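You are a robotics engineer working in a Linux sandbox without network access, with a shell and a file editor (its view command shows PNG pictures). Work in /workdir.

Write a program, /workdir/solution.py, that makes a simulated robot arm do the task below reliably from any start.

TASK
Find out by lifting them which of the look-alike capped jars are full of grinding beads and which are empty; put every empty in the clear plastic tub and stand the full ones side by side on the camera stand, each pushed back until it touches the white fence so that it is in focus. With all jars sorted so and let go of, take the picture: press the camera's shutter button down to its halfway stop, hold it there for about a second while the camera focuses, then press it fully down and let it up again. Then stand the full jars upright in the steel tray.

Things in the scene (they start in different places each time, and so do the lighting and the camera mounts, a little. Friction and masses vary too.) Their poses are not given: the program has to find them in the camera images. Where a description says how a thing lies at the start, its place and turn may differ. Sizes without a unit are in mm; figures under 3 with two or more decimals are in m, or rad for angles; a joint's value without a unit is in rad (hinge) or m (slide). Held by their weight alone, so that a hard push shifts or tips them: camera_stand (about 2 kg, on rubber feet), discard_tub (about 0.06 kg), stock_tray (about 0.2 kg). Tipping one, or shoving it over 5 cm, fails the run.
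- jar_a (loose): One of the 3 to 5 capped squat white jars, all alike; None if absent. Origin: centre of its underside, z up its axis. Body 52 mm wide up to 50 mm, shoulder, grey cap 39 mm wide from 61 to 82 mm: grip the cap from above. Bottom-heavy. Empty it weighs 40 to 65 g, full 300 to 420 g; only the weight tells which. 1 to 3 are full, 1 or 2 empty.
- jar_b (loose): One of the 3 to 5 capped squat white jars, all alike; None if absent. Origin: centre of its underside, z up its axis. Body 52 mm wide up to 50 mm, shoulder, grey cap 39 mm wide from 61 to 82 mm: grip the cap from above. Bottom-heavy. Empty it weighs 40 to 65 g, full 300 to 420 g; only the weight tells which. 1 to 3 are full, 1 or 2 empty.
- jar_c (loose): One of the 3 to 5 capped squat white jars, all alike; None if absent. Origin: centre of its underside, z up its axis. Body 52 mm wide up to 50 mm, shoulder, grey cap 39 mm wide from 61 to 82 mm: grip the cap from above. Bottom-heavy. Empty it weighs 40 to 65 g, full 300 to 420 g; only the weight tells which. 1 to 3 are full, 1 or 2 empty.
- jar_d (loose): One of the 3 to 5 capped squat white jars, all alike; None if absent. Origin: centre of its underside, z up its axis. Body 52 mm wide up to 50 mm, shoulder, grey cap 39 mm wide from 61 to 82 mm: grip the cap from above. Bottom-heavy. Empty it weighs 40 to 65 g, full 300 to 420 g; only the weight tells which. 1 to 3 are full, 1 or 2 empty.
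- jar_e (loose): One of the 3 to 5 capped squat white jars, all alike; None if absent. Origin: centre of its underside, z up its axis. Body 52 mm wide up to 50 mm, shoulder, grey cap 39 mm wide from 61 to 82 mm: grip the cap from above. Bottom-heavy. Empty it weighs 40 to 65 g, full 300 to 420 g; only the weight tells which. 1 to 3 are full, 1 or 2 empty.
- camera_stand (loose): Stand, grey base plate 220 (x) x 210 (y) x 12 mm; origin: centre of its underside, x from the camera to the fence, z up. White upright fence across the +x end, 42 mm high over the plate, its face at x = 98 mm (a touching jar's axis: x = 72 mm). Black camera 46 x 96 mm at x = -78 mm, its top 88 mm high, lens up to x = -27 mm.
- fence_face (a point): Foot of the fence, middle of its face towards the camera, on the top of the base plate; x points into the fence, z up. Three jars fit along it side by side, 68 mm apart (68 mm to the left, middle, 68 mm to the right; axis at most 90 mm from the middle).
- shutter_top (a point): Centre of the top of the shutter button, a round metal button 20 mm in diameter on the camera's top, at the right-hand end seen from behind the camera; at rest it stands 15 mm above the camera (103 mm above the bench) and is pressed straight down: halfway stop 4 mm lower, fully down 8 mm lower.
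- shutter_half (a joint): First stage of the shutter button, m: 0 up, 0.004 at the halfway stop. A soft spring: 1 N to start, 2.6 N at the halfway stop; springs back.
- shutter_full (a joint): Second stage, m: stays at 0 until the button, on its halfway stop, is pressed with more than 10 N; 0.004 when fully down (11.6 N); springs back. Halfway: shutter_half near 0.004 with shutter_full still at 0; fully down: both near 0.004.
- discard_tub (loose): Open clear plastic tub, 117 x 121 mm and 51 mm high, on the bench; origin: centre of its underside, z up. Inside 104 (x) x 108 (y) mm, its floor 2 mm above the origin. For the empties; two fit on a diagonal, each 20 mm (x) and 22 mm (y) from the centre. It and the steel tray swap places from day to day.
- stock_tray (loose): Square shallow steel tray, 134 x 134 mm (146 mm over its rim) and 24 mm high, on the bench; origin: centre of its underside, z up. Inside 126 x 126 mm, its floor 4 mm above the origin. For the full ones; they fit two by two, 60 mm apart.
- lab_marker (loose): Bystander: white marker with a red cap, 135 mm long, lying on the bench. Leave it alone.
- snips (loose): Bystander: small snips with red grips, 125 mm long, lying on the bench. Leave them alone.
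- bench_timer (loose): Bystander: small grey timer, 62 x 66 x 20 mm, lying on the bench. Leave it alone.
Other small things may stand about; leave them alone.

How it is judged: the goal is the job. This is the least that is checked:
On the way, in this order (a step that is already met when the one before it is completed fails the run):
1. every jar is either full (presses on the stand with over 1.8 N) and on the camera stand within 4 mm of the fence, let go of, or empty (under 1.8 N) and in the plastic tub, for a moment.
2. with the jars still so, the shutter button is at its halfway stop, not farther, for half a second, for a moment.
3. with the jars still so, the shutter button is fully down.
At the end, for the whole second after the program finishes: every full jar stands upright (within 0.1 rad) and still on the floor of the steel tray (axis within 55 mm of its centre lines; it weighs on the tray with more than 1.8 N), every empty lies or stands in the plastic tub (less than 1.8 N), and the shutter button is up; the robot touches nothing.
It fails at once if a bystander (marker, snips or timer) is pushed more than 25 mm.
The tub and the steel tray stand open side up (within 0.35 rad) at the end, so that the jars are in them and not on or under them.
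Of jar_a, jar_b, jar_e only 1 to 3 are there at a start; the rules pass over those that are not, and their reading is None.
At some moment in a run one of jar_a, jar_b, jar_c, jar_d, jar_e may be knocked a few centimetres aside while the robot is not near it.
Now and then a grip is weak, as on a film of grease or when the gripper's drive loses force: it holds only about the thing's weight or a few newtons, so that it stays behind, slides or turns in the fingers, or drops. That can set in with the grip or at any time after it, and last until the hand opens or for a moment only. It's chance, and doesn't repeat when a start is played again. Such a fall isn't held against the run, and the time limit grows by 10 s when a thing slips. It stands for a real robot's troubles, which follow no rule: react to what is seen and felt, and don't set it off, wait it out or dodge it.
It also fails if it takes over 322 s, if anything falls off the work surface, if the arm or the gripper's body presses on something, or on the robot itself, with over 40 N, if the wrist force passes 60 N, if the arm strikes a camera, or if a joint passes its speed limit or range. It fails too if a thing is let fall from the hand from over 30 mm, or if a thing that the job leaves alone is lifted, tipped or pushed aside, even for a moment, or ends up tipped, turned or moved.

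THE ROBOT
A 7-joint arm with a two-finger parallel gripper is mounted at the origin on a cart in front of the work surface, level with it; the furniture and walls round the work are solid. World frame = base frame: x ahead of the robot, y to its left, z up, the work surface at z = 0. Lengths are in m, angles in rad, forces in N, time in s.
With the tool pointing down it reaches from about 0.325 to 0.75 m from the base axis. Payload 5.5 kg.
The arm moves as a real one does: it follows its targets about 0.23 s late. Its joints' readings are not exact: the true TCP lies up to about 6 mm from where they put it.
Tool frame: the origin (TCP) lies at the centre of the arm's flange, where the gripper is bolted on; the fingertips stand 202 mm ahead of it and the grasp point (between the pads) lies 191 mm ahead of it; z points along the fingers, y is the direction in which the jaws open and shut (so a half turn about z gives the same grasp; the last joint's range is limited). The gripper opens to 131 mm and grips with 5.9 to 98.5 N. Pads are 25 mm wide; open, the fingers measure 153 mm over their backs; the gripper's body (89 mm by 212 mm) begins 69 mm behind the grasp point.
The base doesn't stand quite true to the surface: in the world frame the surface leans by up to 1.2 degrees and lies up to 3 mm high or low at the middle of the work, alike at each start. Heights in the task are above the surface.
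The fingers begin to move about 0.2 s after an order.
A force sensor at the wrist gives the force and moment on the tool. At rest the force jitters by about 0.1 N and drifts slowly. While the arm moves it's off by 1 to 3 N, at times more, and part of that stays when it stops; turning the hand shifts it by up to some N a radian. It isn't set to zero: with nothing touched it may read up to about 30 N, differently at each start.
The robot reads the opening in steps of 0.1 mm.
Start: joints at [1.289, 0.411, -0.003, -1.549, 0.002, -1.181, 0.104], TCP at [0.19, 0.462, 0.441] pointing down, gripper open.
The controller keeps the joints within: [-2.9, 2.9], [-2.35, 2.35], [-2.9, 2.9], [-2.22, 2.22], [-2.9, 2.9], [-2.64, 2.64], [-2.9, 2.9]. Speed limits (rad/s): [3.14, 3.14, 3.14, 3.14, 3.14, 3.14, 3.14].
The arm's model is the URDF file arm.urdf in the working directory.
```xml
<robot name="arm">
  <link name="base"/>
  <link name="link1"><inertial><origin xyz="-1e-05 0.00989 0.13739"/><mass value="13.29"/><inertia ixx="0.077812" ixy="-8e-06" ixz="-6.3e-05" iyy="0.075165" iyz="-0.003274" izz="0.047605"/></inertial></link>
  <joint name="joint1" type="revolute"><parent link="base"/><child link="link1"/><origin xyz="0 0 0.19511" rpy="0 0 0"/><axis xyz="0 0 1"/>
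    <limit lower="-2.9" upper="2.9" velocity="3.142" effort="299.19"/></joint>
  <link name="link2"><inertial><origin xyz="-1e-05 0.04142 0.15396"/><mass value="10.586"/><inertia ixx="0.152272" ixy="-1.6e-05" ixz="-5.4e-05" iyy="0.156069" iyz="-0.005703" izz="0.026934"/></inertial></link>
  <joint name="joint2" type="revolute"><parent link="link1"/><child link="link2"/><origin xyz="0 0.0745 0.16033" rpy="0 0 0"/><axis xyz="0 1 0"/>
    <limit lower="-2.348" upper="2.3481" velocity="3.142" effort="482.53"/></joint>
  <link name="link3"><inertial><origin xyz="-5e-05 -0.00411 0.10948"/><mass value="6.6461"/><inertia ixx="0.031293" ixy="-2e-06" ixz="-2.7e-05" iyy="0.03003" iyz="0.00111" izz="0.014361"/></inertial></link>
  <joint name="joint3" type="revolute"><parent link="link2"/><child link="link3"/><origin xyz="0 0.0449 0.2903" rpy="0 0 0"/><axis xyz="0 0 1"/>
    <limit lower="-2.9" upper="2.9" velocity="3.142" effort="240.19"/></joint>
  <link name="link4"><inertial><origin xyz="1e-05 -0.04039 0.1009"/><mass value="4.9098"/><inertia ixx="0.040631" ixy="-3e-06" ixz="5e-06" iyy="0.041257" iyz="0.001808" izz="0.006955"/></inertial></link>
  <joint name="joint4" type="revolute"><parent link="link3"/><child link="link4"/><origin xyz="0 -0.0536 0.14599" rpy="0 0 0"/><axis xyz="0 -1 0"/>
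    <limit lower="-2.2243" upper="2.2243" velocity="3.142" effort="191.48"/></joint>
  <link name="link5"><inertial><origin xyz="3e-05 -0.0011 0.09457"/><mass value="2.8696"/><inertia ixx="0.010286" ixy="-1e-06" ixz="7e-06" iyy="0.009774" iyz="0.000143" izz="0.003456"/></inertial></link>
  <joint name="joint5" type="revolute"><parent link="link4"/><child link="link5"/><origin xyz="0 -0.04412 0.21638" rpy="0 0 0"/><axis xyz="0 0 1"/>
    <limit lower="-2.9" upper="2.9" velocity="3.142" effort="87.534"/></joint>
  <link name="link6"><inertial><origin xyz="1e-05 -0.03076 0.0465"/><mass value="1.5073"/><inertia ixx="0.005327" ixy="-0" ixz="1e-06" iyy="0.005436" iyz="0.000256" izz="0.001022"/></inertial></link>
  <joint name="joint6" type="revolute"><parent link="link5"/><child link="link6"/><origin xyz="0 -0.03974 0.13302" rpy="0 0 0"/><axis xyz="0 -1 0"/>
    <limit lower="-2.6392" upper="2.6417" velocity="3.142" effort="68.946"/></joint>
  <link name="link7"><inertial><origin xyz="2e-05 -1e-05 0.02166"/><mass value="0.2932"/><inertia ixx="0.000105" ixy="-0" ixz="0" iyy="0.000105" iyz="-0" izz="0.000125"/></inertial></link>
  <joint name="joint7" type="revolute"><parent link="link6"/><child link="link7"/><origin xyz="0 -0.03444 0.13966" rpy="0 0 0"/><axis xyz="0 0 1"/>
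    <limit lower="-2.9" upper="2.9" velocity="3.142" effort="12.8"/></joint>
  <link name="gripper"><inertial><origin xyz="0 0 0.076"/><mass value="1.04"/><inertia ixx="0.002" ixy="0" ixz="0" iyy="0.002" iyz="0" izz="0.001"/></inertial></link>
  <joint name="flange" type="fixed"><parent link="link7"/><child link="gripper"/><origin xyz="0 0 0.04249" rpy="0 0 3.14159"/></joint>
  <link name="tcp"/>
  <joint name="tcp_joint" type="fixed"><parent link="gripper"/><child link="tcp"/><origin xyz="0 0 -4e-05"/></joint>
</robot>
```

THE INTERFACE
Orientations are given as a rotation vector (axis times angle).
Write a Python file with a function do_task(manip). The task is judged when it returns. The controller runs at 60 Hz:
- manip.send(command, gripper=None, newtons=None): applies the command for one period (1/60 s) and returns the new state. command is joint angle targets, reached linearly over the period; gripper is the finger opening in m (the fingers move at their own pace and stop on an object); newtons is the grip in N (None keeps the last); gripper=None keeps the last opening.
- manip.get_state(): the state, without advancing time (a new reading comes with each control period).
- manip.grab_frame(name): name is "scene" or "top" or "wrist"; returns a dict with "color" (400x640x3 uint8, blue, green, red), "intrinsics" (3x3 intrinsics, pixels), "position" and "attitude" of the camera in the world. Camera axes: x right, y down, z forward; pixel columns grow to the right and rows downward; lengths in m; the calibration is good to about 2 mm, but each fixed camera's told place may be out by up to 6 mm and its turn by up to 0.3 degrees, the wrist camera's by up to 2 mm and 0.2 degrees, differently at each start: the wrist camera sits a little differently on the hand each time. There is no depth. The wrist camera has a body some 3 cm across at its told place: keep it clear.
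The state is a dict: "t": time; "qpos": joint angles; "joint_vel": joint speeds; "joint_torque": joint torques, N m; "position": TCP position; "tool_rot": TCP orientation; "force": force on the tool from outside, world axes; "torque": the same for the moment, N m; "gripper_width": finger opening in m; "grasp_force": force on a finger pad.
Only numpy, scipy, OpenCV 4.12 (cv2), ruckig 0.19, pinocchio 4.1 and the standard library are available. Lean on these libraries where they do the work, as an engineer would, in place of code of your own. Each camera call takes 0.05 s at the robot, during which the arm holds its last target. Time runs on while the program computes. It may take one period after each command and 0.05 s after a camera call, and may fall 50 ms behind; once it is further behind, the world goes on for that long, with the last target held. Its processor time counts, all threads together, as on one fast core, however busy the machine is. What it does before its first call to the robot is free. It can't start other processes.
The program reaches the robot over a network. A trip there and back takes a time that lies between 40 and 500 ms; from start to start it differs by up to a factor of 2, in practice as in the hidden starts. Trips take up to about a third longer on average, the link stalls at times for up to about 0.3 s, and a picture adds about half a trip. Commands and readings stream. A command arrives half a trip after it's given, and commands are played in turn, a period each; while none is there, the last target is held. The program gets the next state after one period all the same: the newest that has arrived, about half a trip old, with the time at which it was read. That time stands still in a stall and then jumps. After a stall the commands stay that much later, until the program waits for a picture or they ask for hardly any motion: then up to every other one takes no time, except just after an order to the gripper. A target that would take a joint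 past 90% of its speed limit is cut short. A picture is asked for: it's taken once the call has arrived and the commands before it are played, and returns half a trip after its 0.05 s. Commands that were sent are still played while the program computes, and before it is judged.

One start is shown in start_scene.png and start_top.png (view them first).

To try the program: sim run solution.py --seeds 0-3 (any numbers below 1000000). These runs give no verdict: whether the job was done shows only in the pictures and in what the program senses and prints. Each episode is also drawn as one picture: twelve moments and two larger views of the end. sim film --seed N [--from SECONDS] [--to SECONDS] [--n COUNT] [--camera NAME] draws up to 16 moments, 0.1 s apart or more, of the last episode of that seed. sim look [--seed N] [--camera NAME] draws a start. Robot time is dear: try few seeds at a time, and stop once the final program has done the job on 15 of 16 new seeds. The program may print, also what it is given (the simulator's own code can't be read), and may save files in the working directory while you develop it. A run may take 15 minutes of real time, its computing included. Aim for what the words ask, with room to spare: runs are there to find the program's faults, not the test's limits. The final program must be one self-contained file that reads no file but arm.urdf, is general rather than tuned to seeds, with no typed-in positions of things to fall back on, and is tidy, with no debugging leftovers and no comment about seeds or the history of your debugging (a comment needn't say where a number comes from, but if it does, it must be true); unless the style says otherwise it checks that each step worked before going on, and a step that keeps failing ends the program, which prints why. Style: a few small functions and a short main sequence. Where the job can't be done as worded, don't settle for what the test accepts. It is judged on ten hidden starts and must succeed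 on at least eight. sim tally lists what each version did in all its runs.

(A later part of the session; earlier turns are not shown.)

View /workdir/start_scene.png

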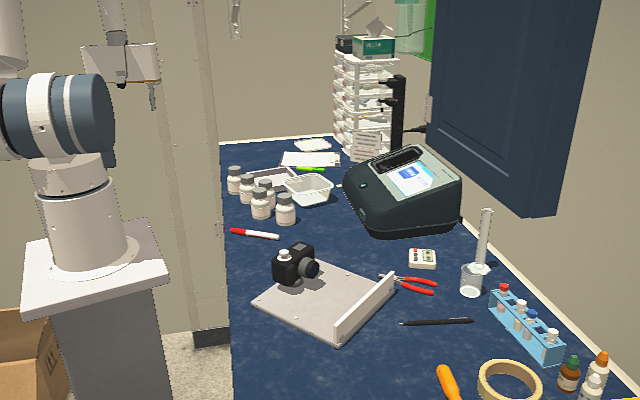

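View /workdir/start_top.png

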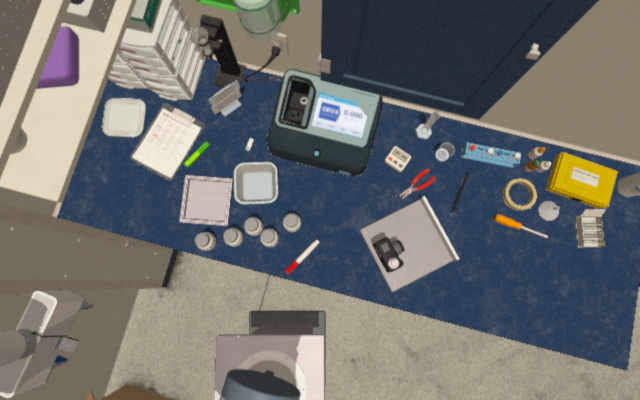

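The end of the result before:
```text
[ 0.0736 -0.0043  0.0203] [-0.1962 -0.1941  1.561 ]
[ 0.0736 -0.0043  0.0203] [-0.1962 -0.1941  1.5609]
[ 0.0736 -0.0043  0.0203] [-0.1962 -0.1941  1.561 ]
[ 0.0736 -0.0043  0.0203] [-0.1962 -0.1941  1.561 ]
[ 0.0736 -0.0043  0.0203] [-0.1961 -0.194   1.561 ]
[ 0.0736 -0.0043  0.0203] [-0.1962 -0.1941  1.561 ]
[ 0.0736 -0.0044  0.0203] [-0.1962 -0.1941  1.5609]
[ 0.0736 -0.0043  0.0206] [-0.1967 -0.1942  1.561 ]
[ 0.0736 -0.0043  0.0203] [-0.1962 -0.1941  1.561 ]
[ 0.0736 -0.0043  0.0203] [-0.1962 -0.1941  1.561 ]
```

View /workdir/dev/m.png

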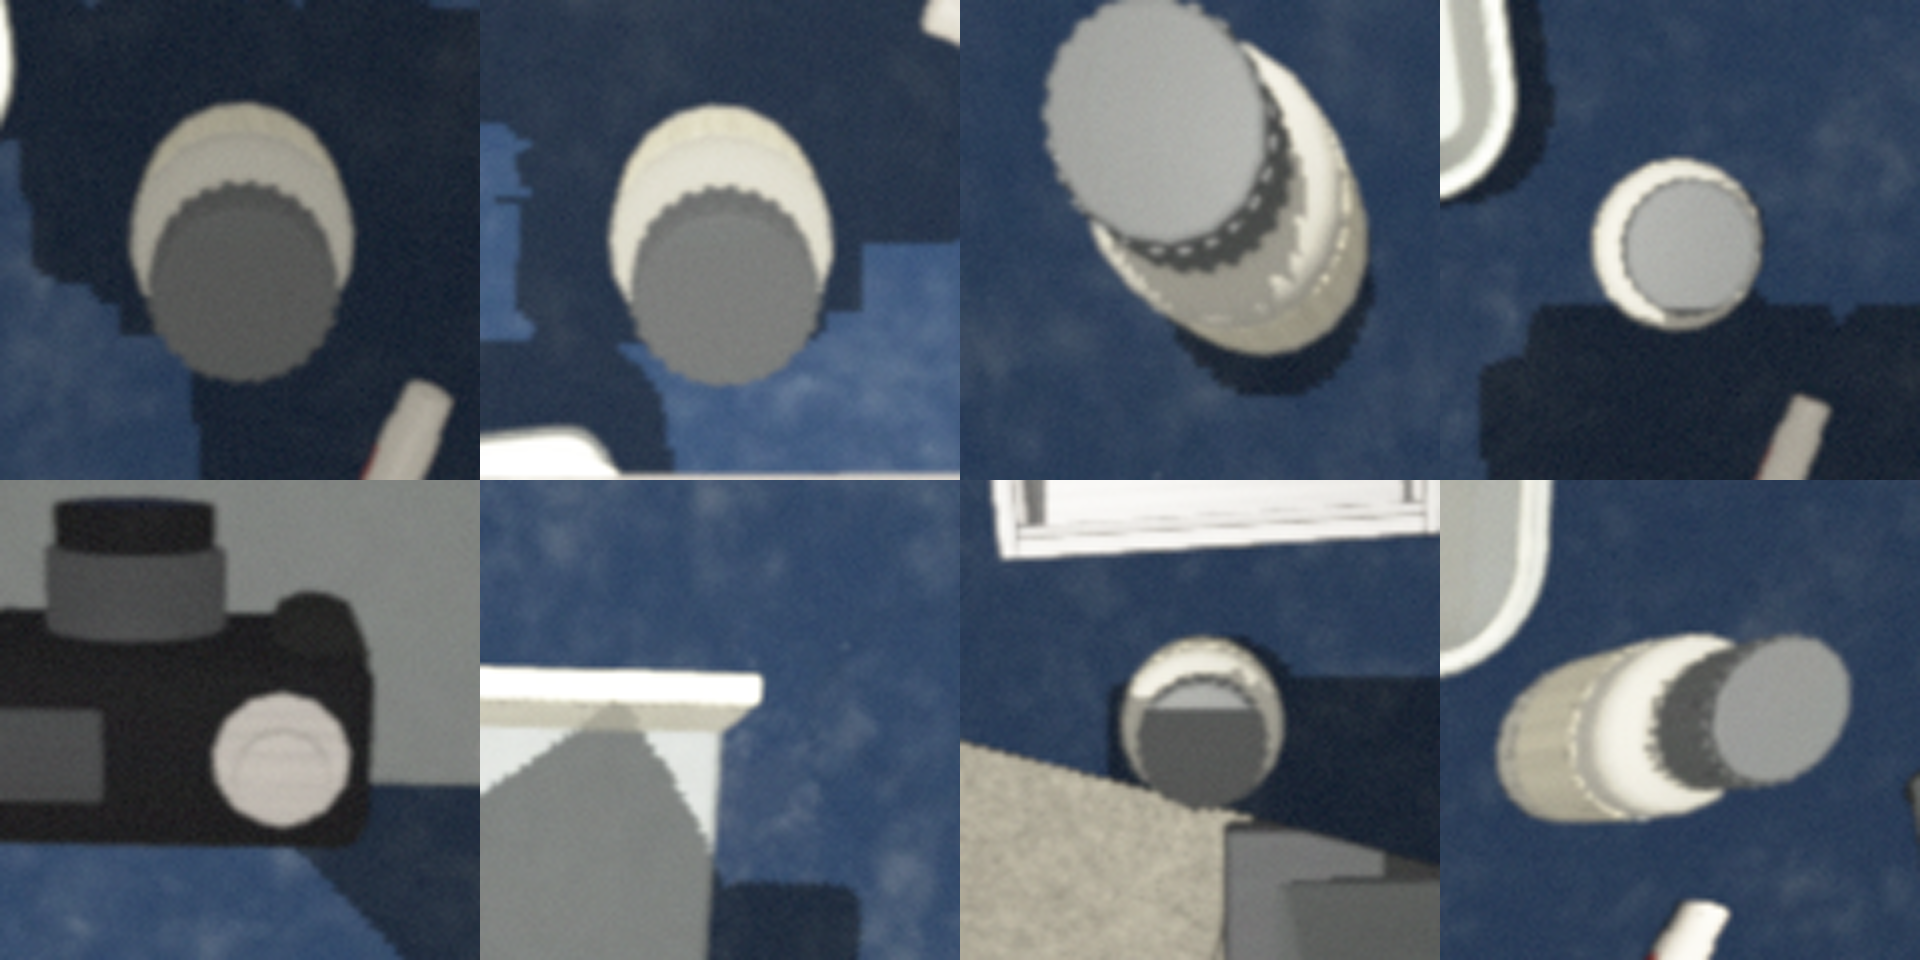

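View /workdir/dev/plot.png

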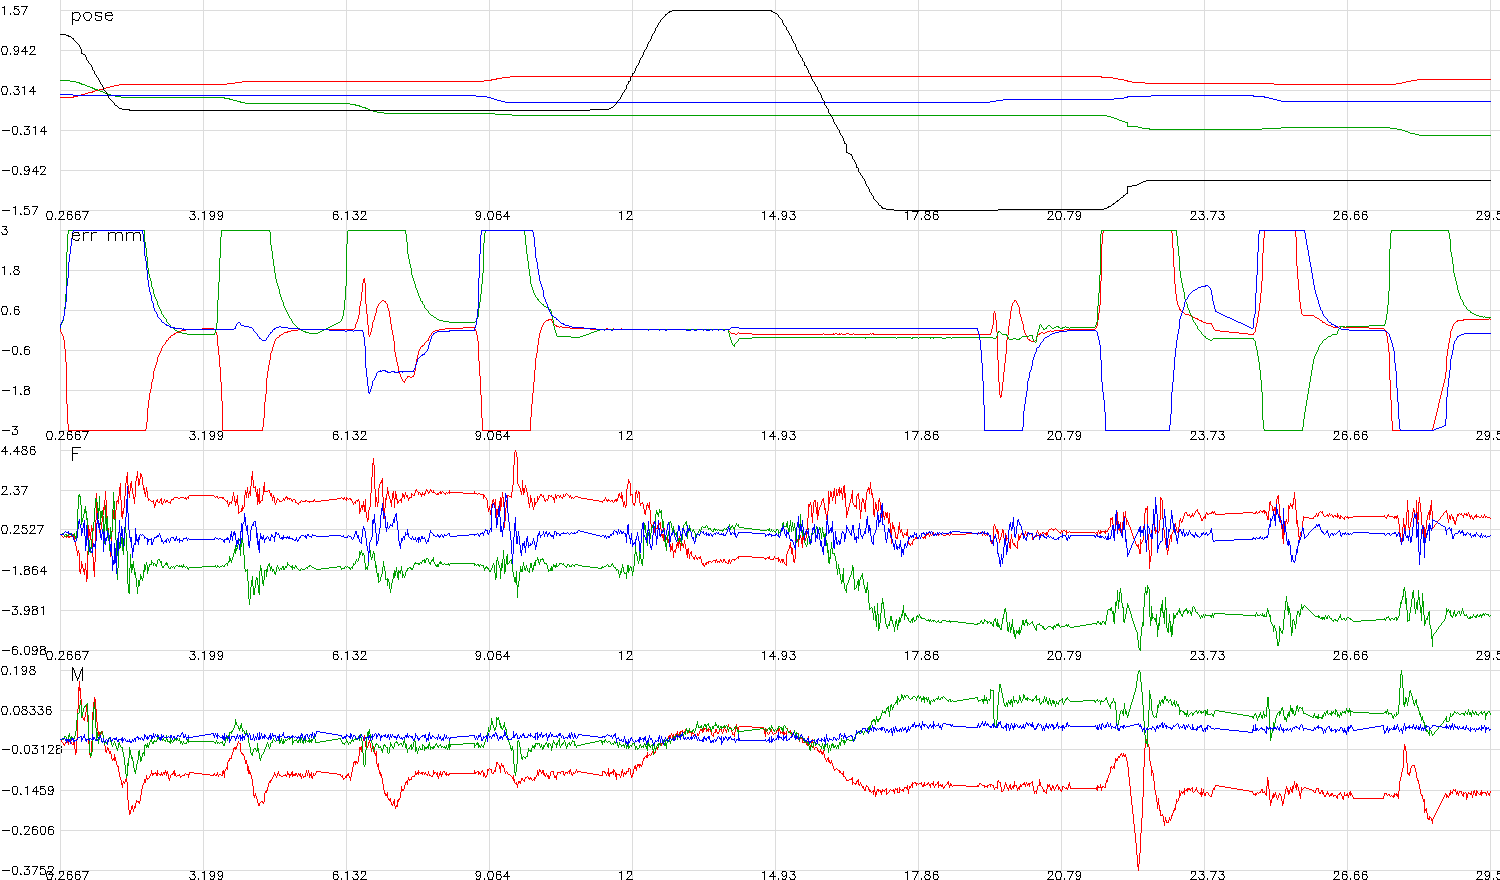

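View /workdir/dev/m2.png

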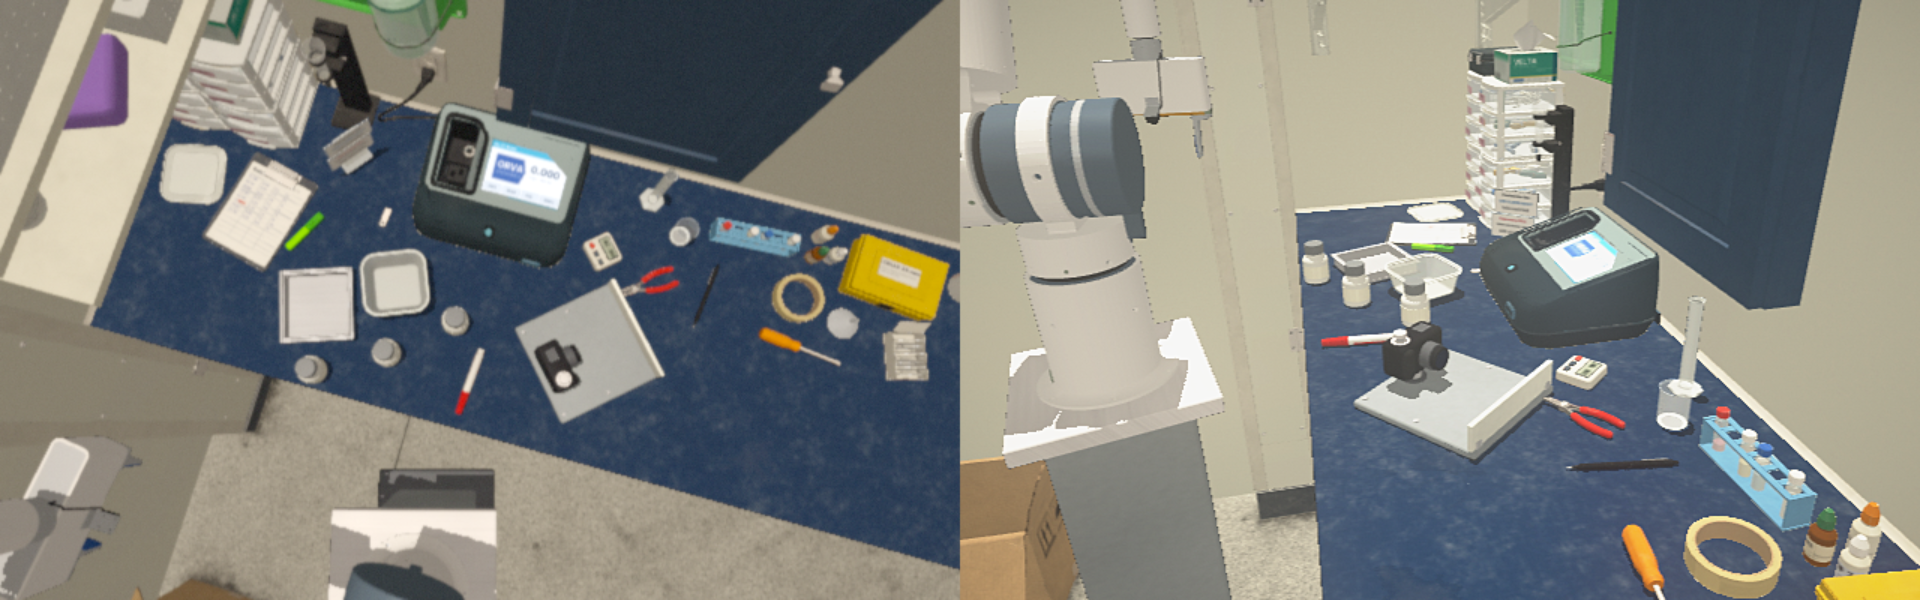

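```bash
cd /workdir; mkdir -p dev/data; cat > dev/p2b.py <<'E'
import pickle,time,hashlib
def do_task(m):
    a=Arm(m); fr={}
    fr['top']=m.grab_frame('top'); fr['scene']=m.grab_frame('scene'); fr['wrist']=[]
    for p in [(0.45,0.22,0.2,0),(0.45,0.0,0.2,0),(0.43,-0.29,0.2,-1.2),(0.45,-0.33,0.2,0.3)]:
        a.move(p,0.4,1.0); a.wait(.5); fr['wrist'].append(m.grab_frame('wrist'))
    import os
    pickle.dump(fr,open('dev/data/s_%s.pkl'%hashlib.md5(fr['top']['position'].tobytes()).hexdigest()[:6],'wb'))
E
cat dev/arm.py dev/p2b.py > dev/p2.py; time sim run dev/p2.py --seeds 2-11; ls -tr dev/data
```

```text
seed 2: ran (9.87 s)
  peaks (forces smoothed over 0.04 s; joint_speed as a share of its limit): {'wrist_N': 1.7, 'joint_speed': 0.49}
seed 3: ran (9.89 s)
  peaks (forces smoothed over 0.04 s; joint_speed as a share of its limit): {'wrist_N': 1.64, 'joint_speed': 0.48}
seed 4: ran (10.02 s)
  peaks (forces smoothed over 0.04 s; joint_speed as a share of its limit): {'wrist_N': 2.34, 'joint_speed': 0.49}
seed 5: ran (10.0 s)
  peaks (forces smoothed over 0.04 s; joint_speed as a share of its limit): {'wrist_N': 1.65, 'joint_speed': 0.49}
seed 6: ran (9.82 s)
  peaks (forces smoothed over 0.04 s; joint_speed as a share of its limit): {'wrist_N': 2.75, 'joint_speed': 0.49}
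seed 7: ran (9.97 s)
  peaks (forces smoothed over 0.04 s; joint_speed as a share of its limit): {'wrist_N': 3.03, 'joint_speed': 0.49}
seed 8: ran (10.07 s)
  peaks (forces smoothed over 0.04 s; joint_speed as a share of its limit): {'wrist_N': 1.64, 'joint_speed': 0.49}
seed 9: ran (10.03 s)
  peaks (forces smoothed over 0.04 s; joint_speed as a share of its limit): {'wrist_N': 1.6, 'joint_speed': 0.49}
seed 10: ran (9.8 s)
  peaks (forces smoothed over 0.04 s; joint_speed as a share of its limit): {'wrist_N': 2.59, 'joint_speed': 0.48}
seed 11: ran (10.01 s)
  peaks (forces smoothed over 0.04 s; joint_speed as a share of its limit): {'wrist_N': 1.65, 'joint_speed': 0.49}
seed 2 drawn, picture: /workdir/pics/film_12_2.png
seed 3 drawn, picture: /workdir/pics/film_12_3.png
seed 4 drawn, picture: /workdir/pics/film_12_4.png
seed 5 drawn, picture: /workdir/pics/film_12_5.png
seed 6 drawn, picture: /workdir/pics/film_12_6.png
seed 7 drawn, picture: /workdir/pics/film_12_7.png
seed 8 drawn, picture: /workdir/pics/film_12_8.png
seed 9 drawn, picture: /workdir/pics/film_12_9.png
seed 10 drawn, picture: /workdir/pics/film_12_10.png
seed 11 drawn, picture: /workdir/pics/film_12_11.png
10 run
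s_f6f091.pkl
s_4b5e74.pkl
s_289d3b.pkl
s_531019.pkl
s_58b355.pkl
s_444639.pkl
s_6286c2.pkl
s_e20c25.pkl
s_217f57.pkl
s_996564.pkl

real	1m15.573s
user	0m0.036s
sys	0m0.009s
```

```bash
cd /workdir; cat > dev/load.py <<'E'
import pickle,glob,os,numpy as np,cv2
D=[pickle.load(open(f,'rb')) for f in sorted(glob.glob('/workdir/dev/data/s_*.pkl'),key=os.path.getmtime)]
def sheet(ims,n,fn='/workdir/dev/m.png'):
    ims=list(ims)+[ims[0]*0]*(-len(ims)%n)
    cv2.imwrite(fn,np.vstack([np.hstack(ims[k:k+n]) for k in range(0,len(ims),n)]))
E
cd dev; python3 -c "
from load import *
sheet([f['color'][:285,80:560] for d in D[:6] for f in d['wrist']],4)
sheet([f['color'][:285,80:560] for d in D[6:] for f in d['wrist']],4,'m2.png')"
```

View /workdir/dev/m.png

View /workdir/dev/m2.png

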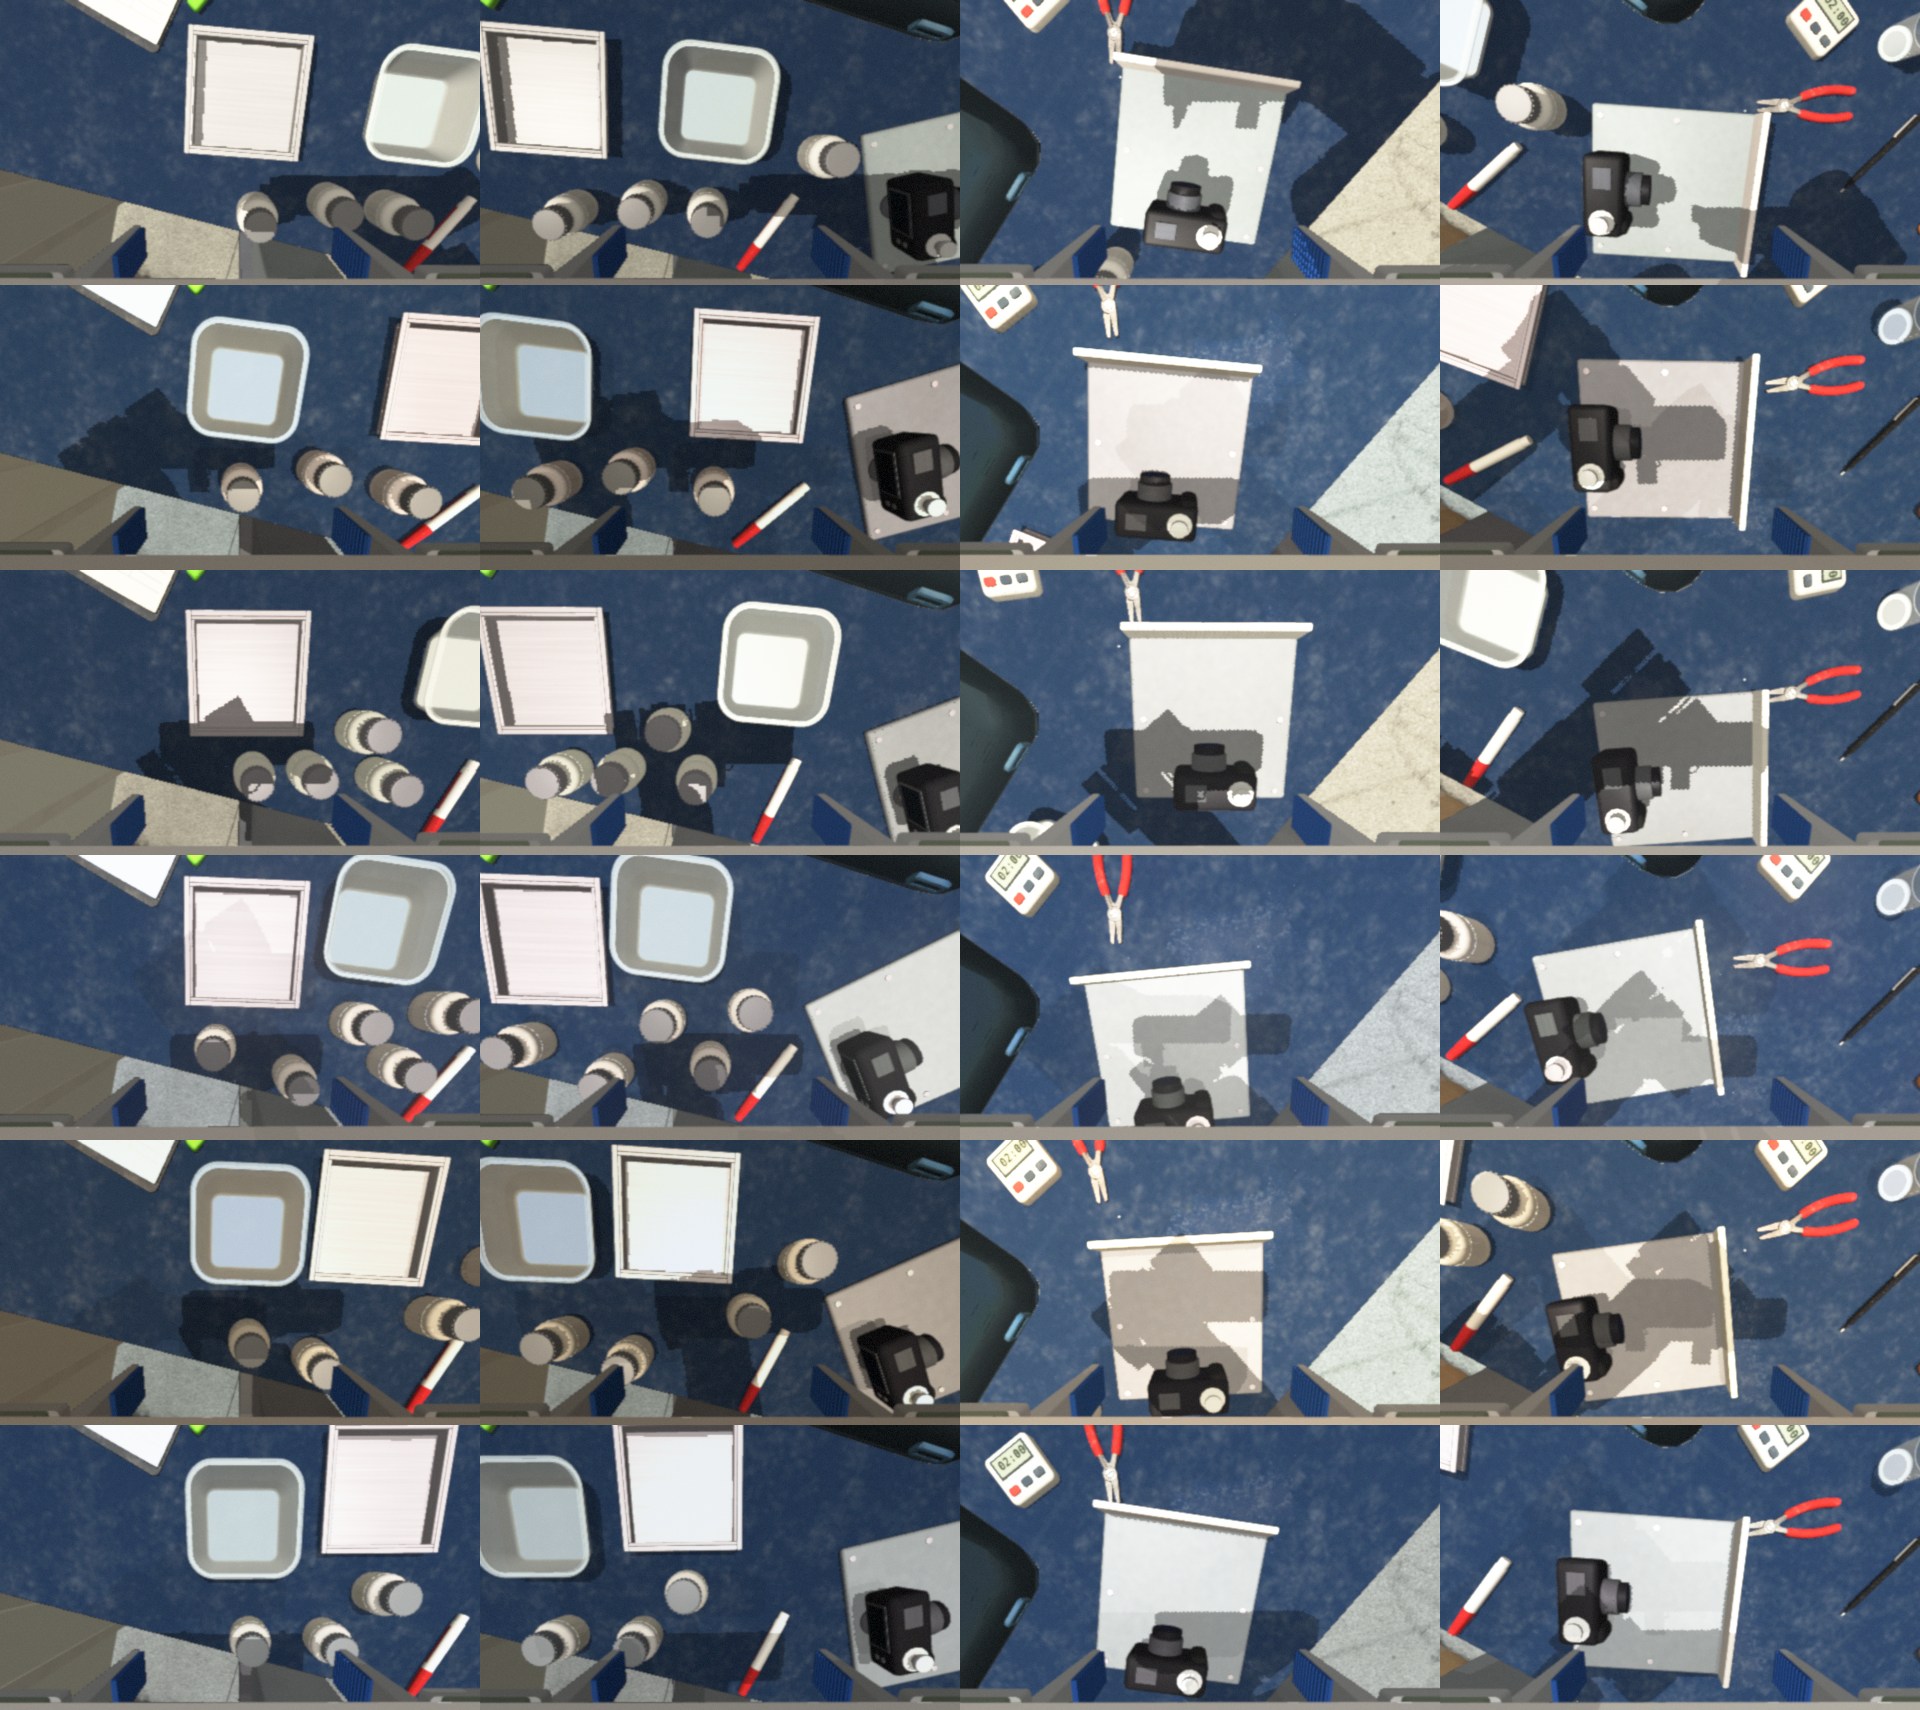

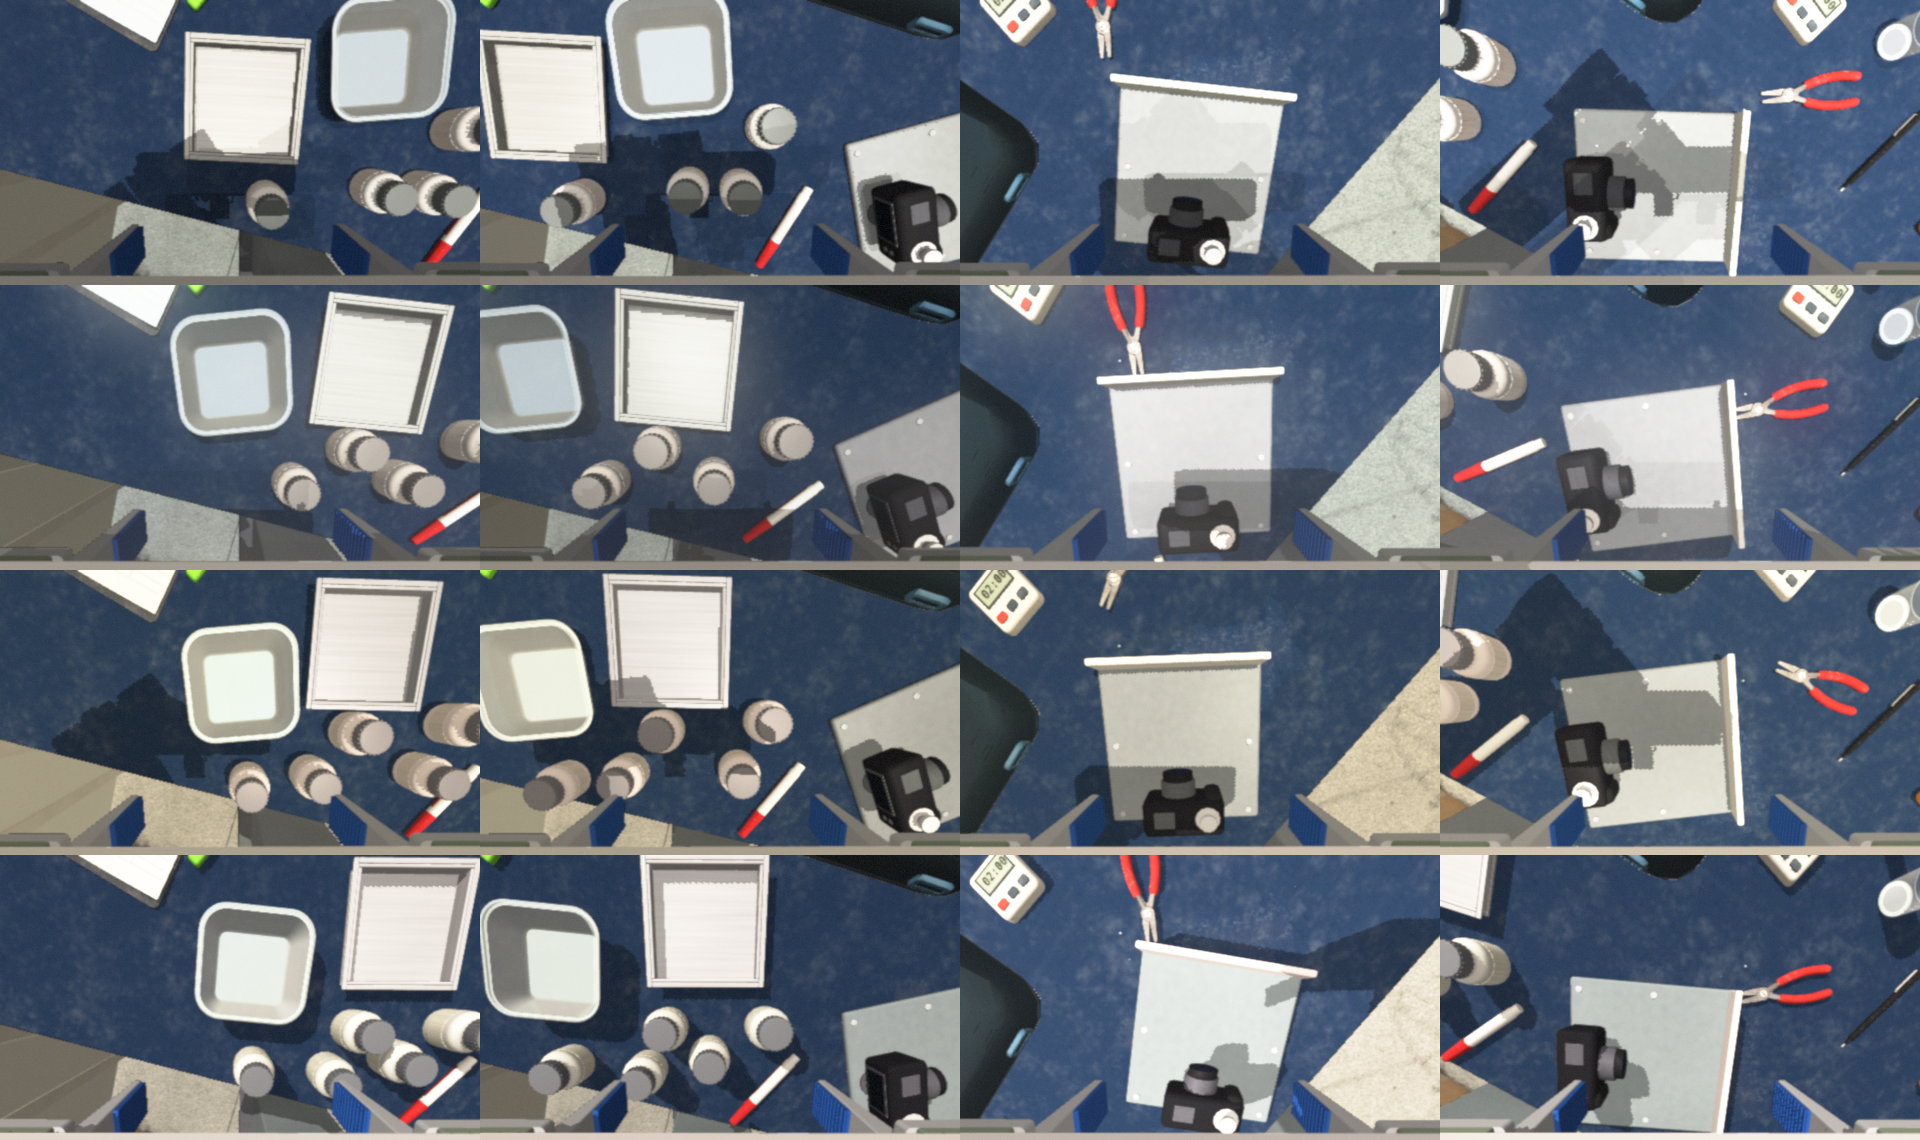

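```bash
cd /workdir/dev; cat > rect.py <<'E'
from load import *
from scipy.spatial.transform import Rotation as R
def proj(f,P):
    c=R.from_rotvec(f['attitude']).inv().apply(P-f['position']); u=c@f['intrinsics'].T; return u[:,:2]/u[:,2:]
def rect(f,cx,cy,z,h=0.12,s=0.0004):
    X,Y=np.meshgrid(cx-np.arange(-h,h,s),cy-np.arange(-h,h,s),indexing='ij')
    uv=proj(f,np.stack([X.ravel(),Y.ravel(),0*X.ravel()+z],1)).reshape(*X.shape,2).astype('f4')
    o=cv2.remap(f['color'],uv,None,cv2.INTER_CUBIC)
    o[::50,::2]=(0,0,255); o[::2,::50]=(0,0,255); return o
d=D[4]
sheet([rect(d['wrist'][0],.57,.23,.051),rect(d['wrist'][1],.57,.23,.051),rect(d['wrist'][0],.57,.07,.024),rect(d['wrist'][2],.45,-.4,.054),rect(d['wrist'][3],.45,-.4,.054),rect(d['wrist'][2],.42,-.27,.103)],3)
E
python3 rect.py
```

View /workdir/dev/m.png

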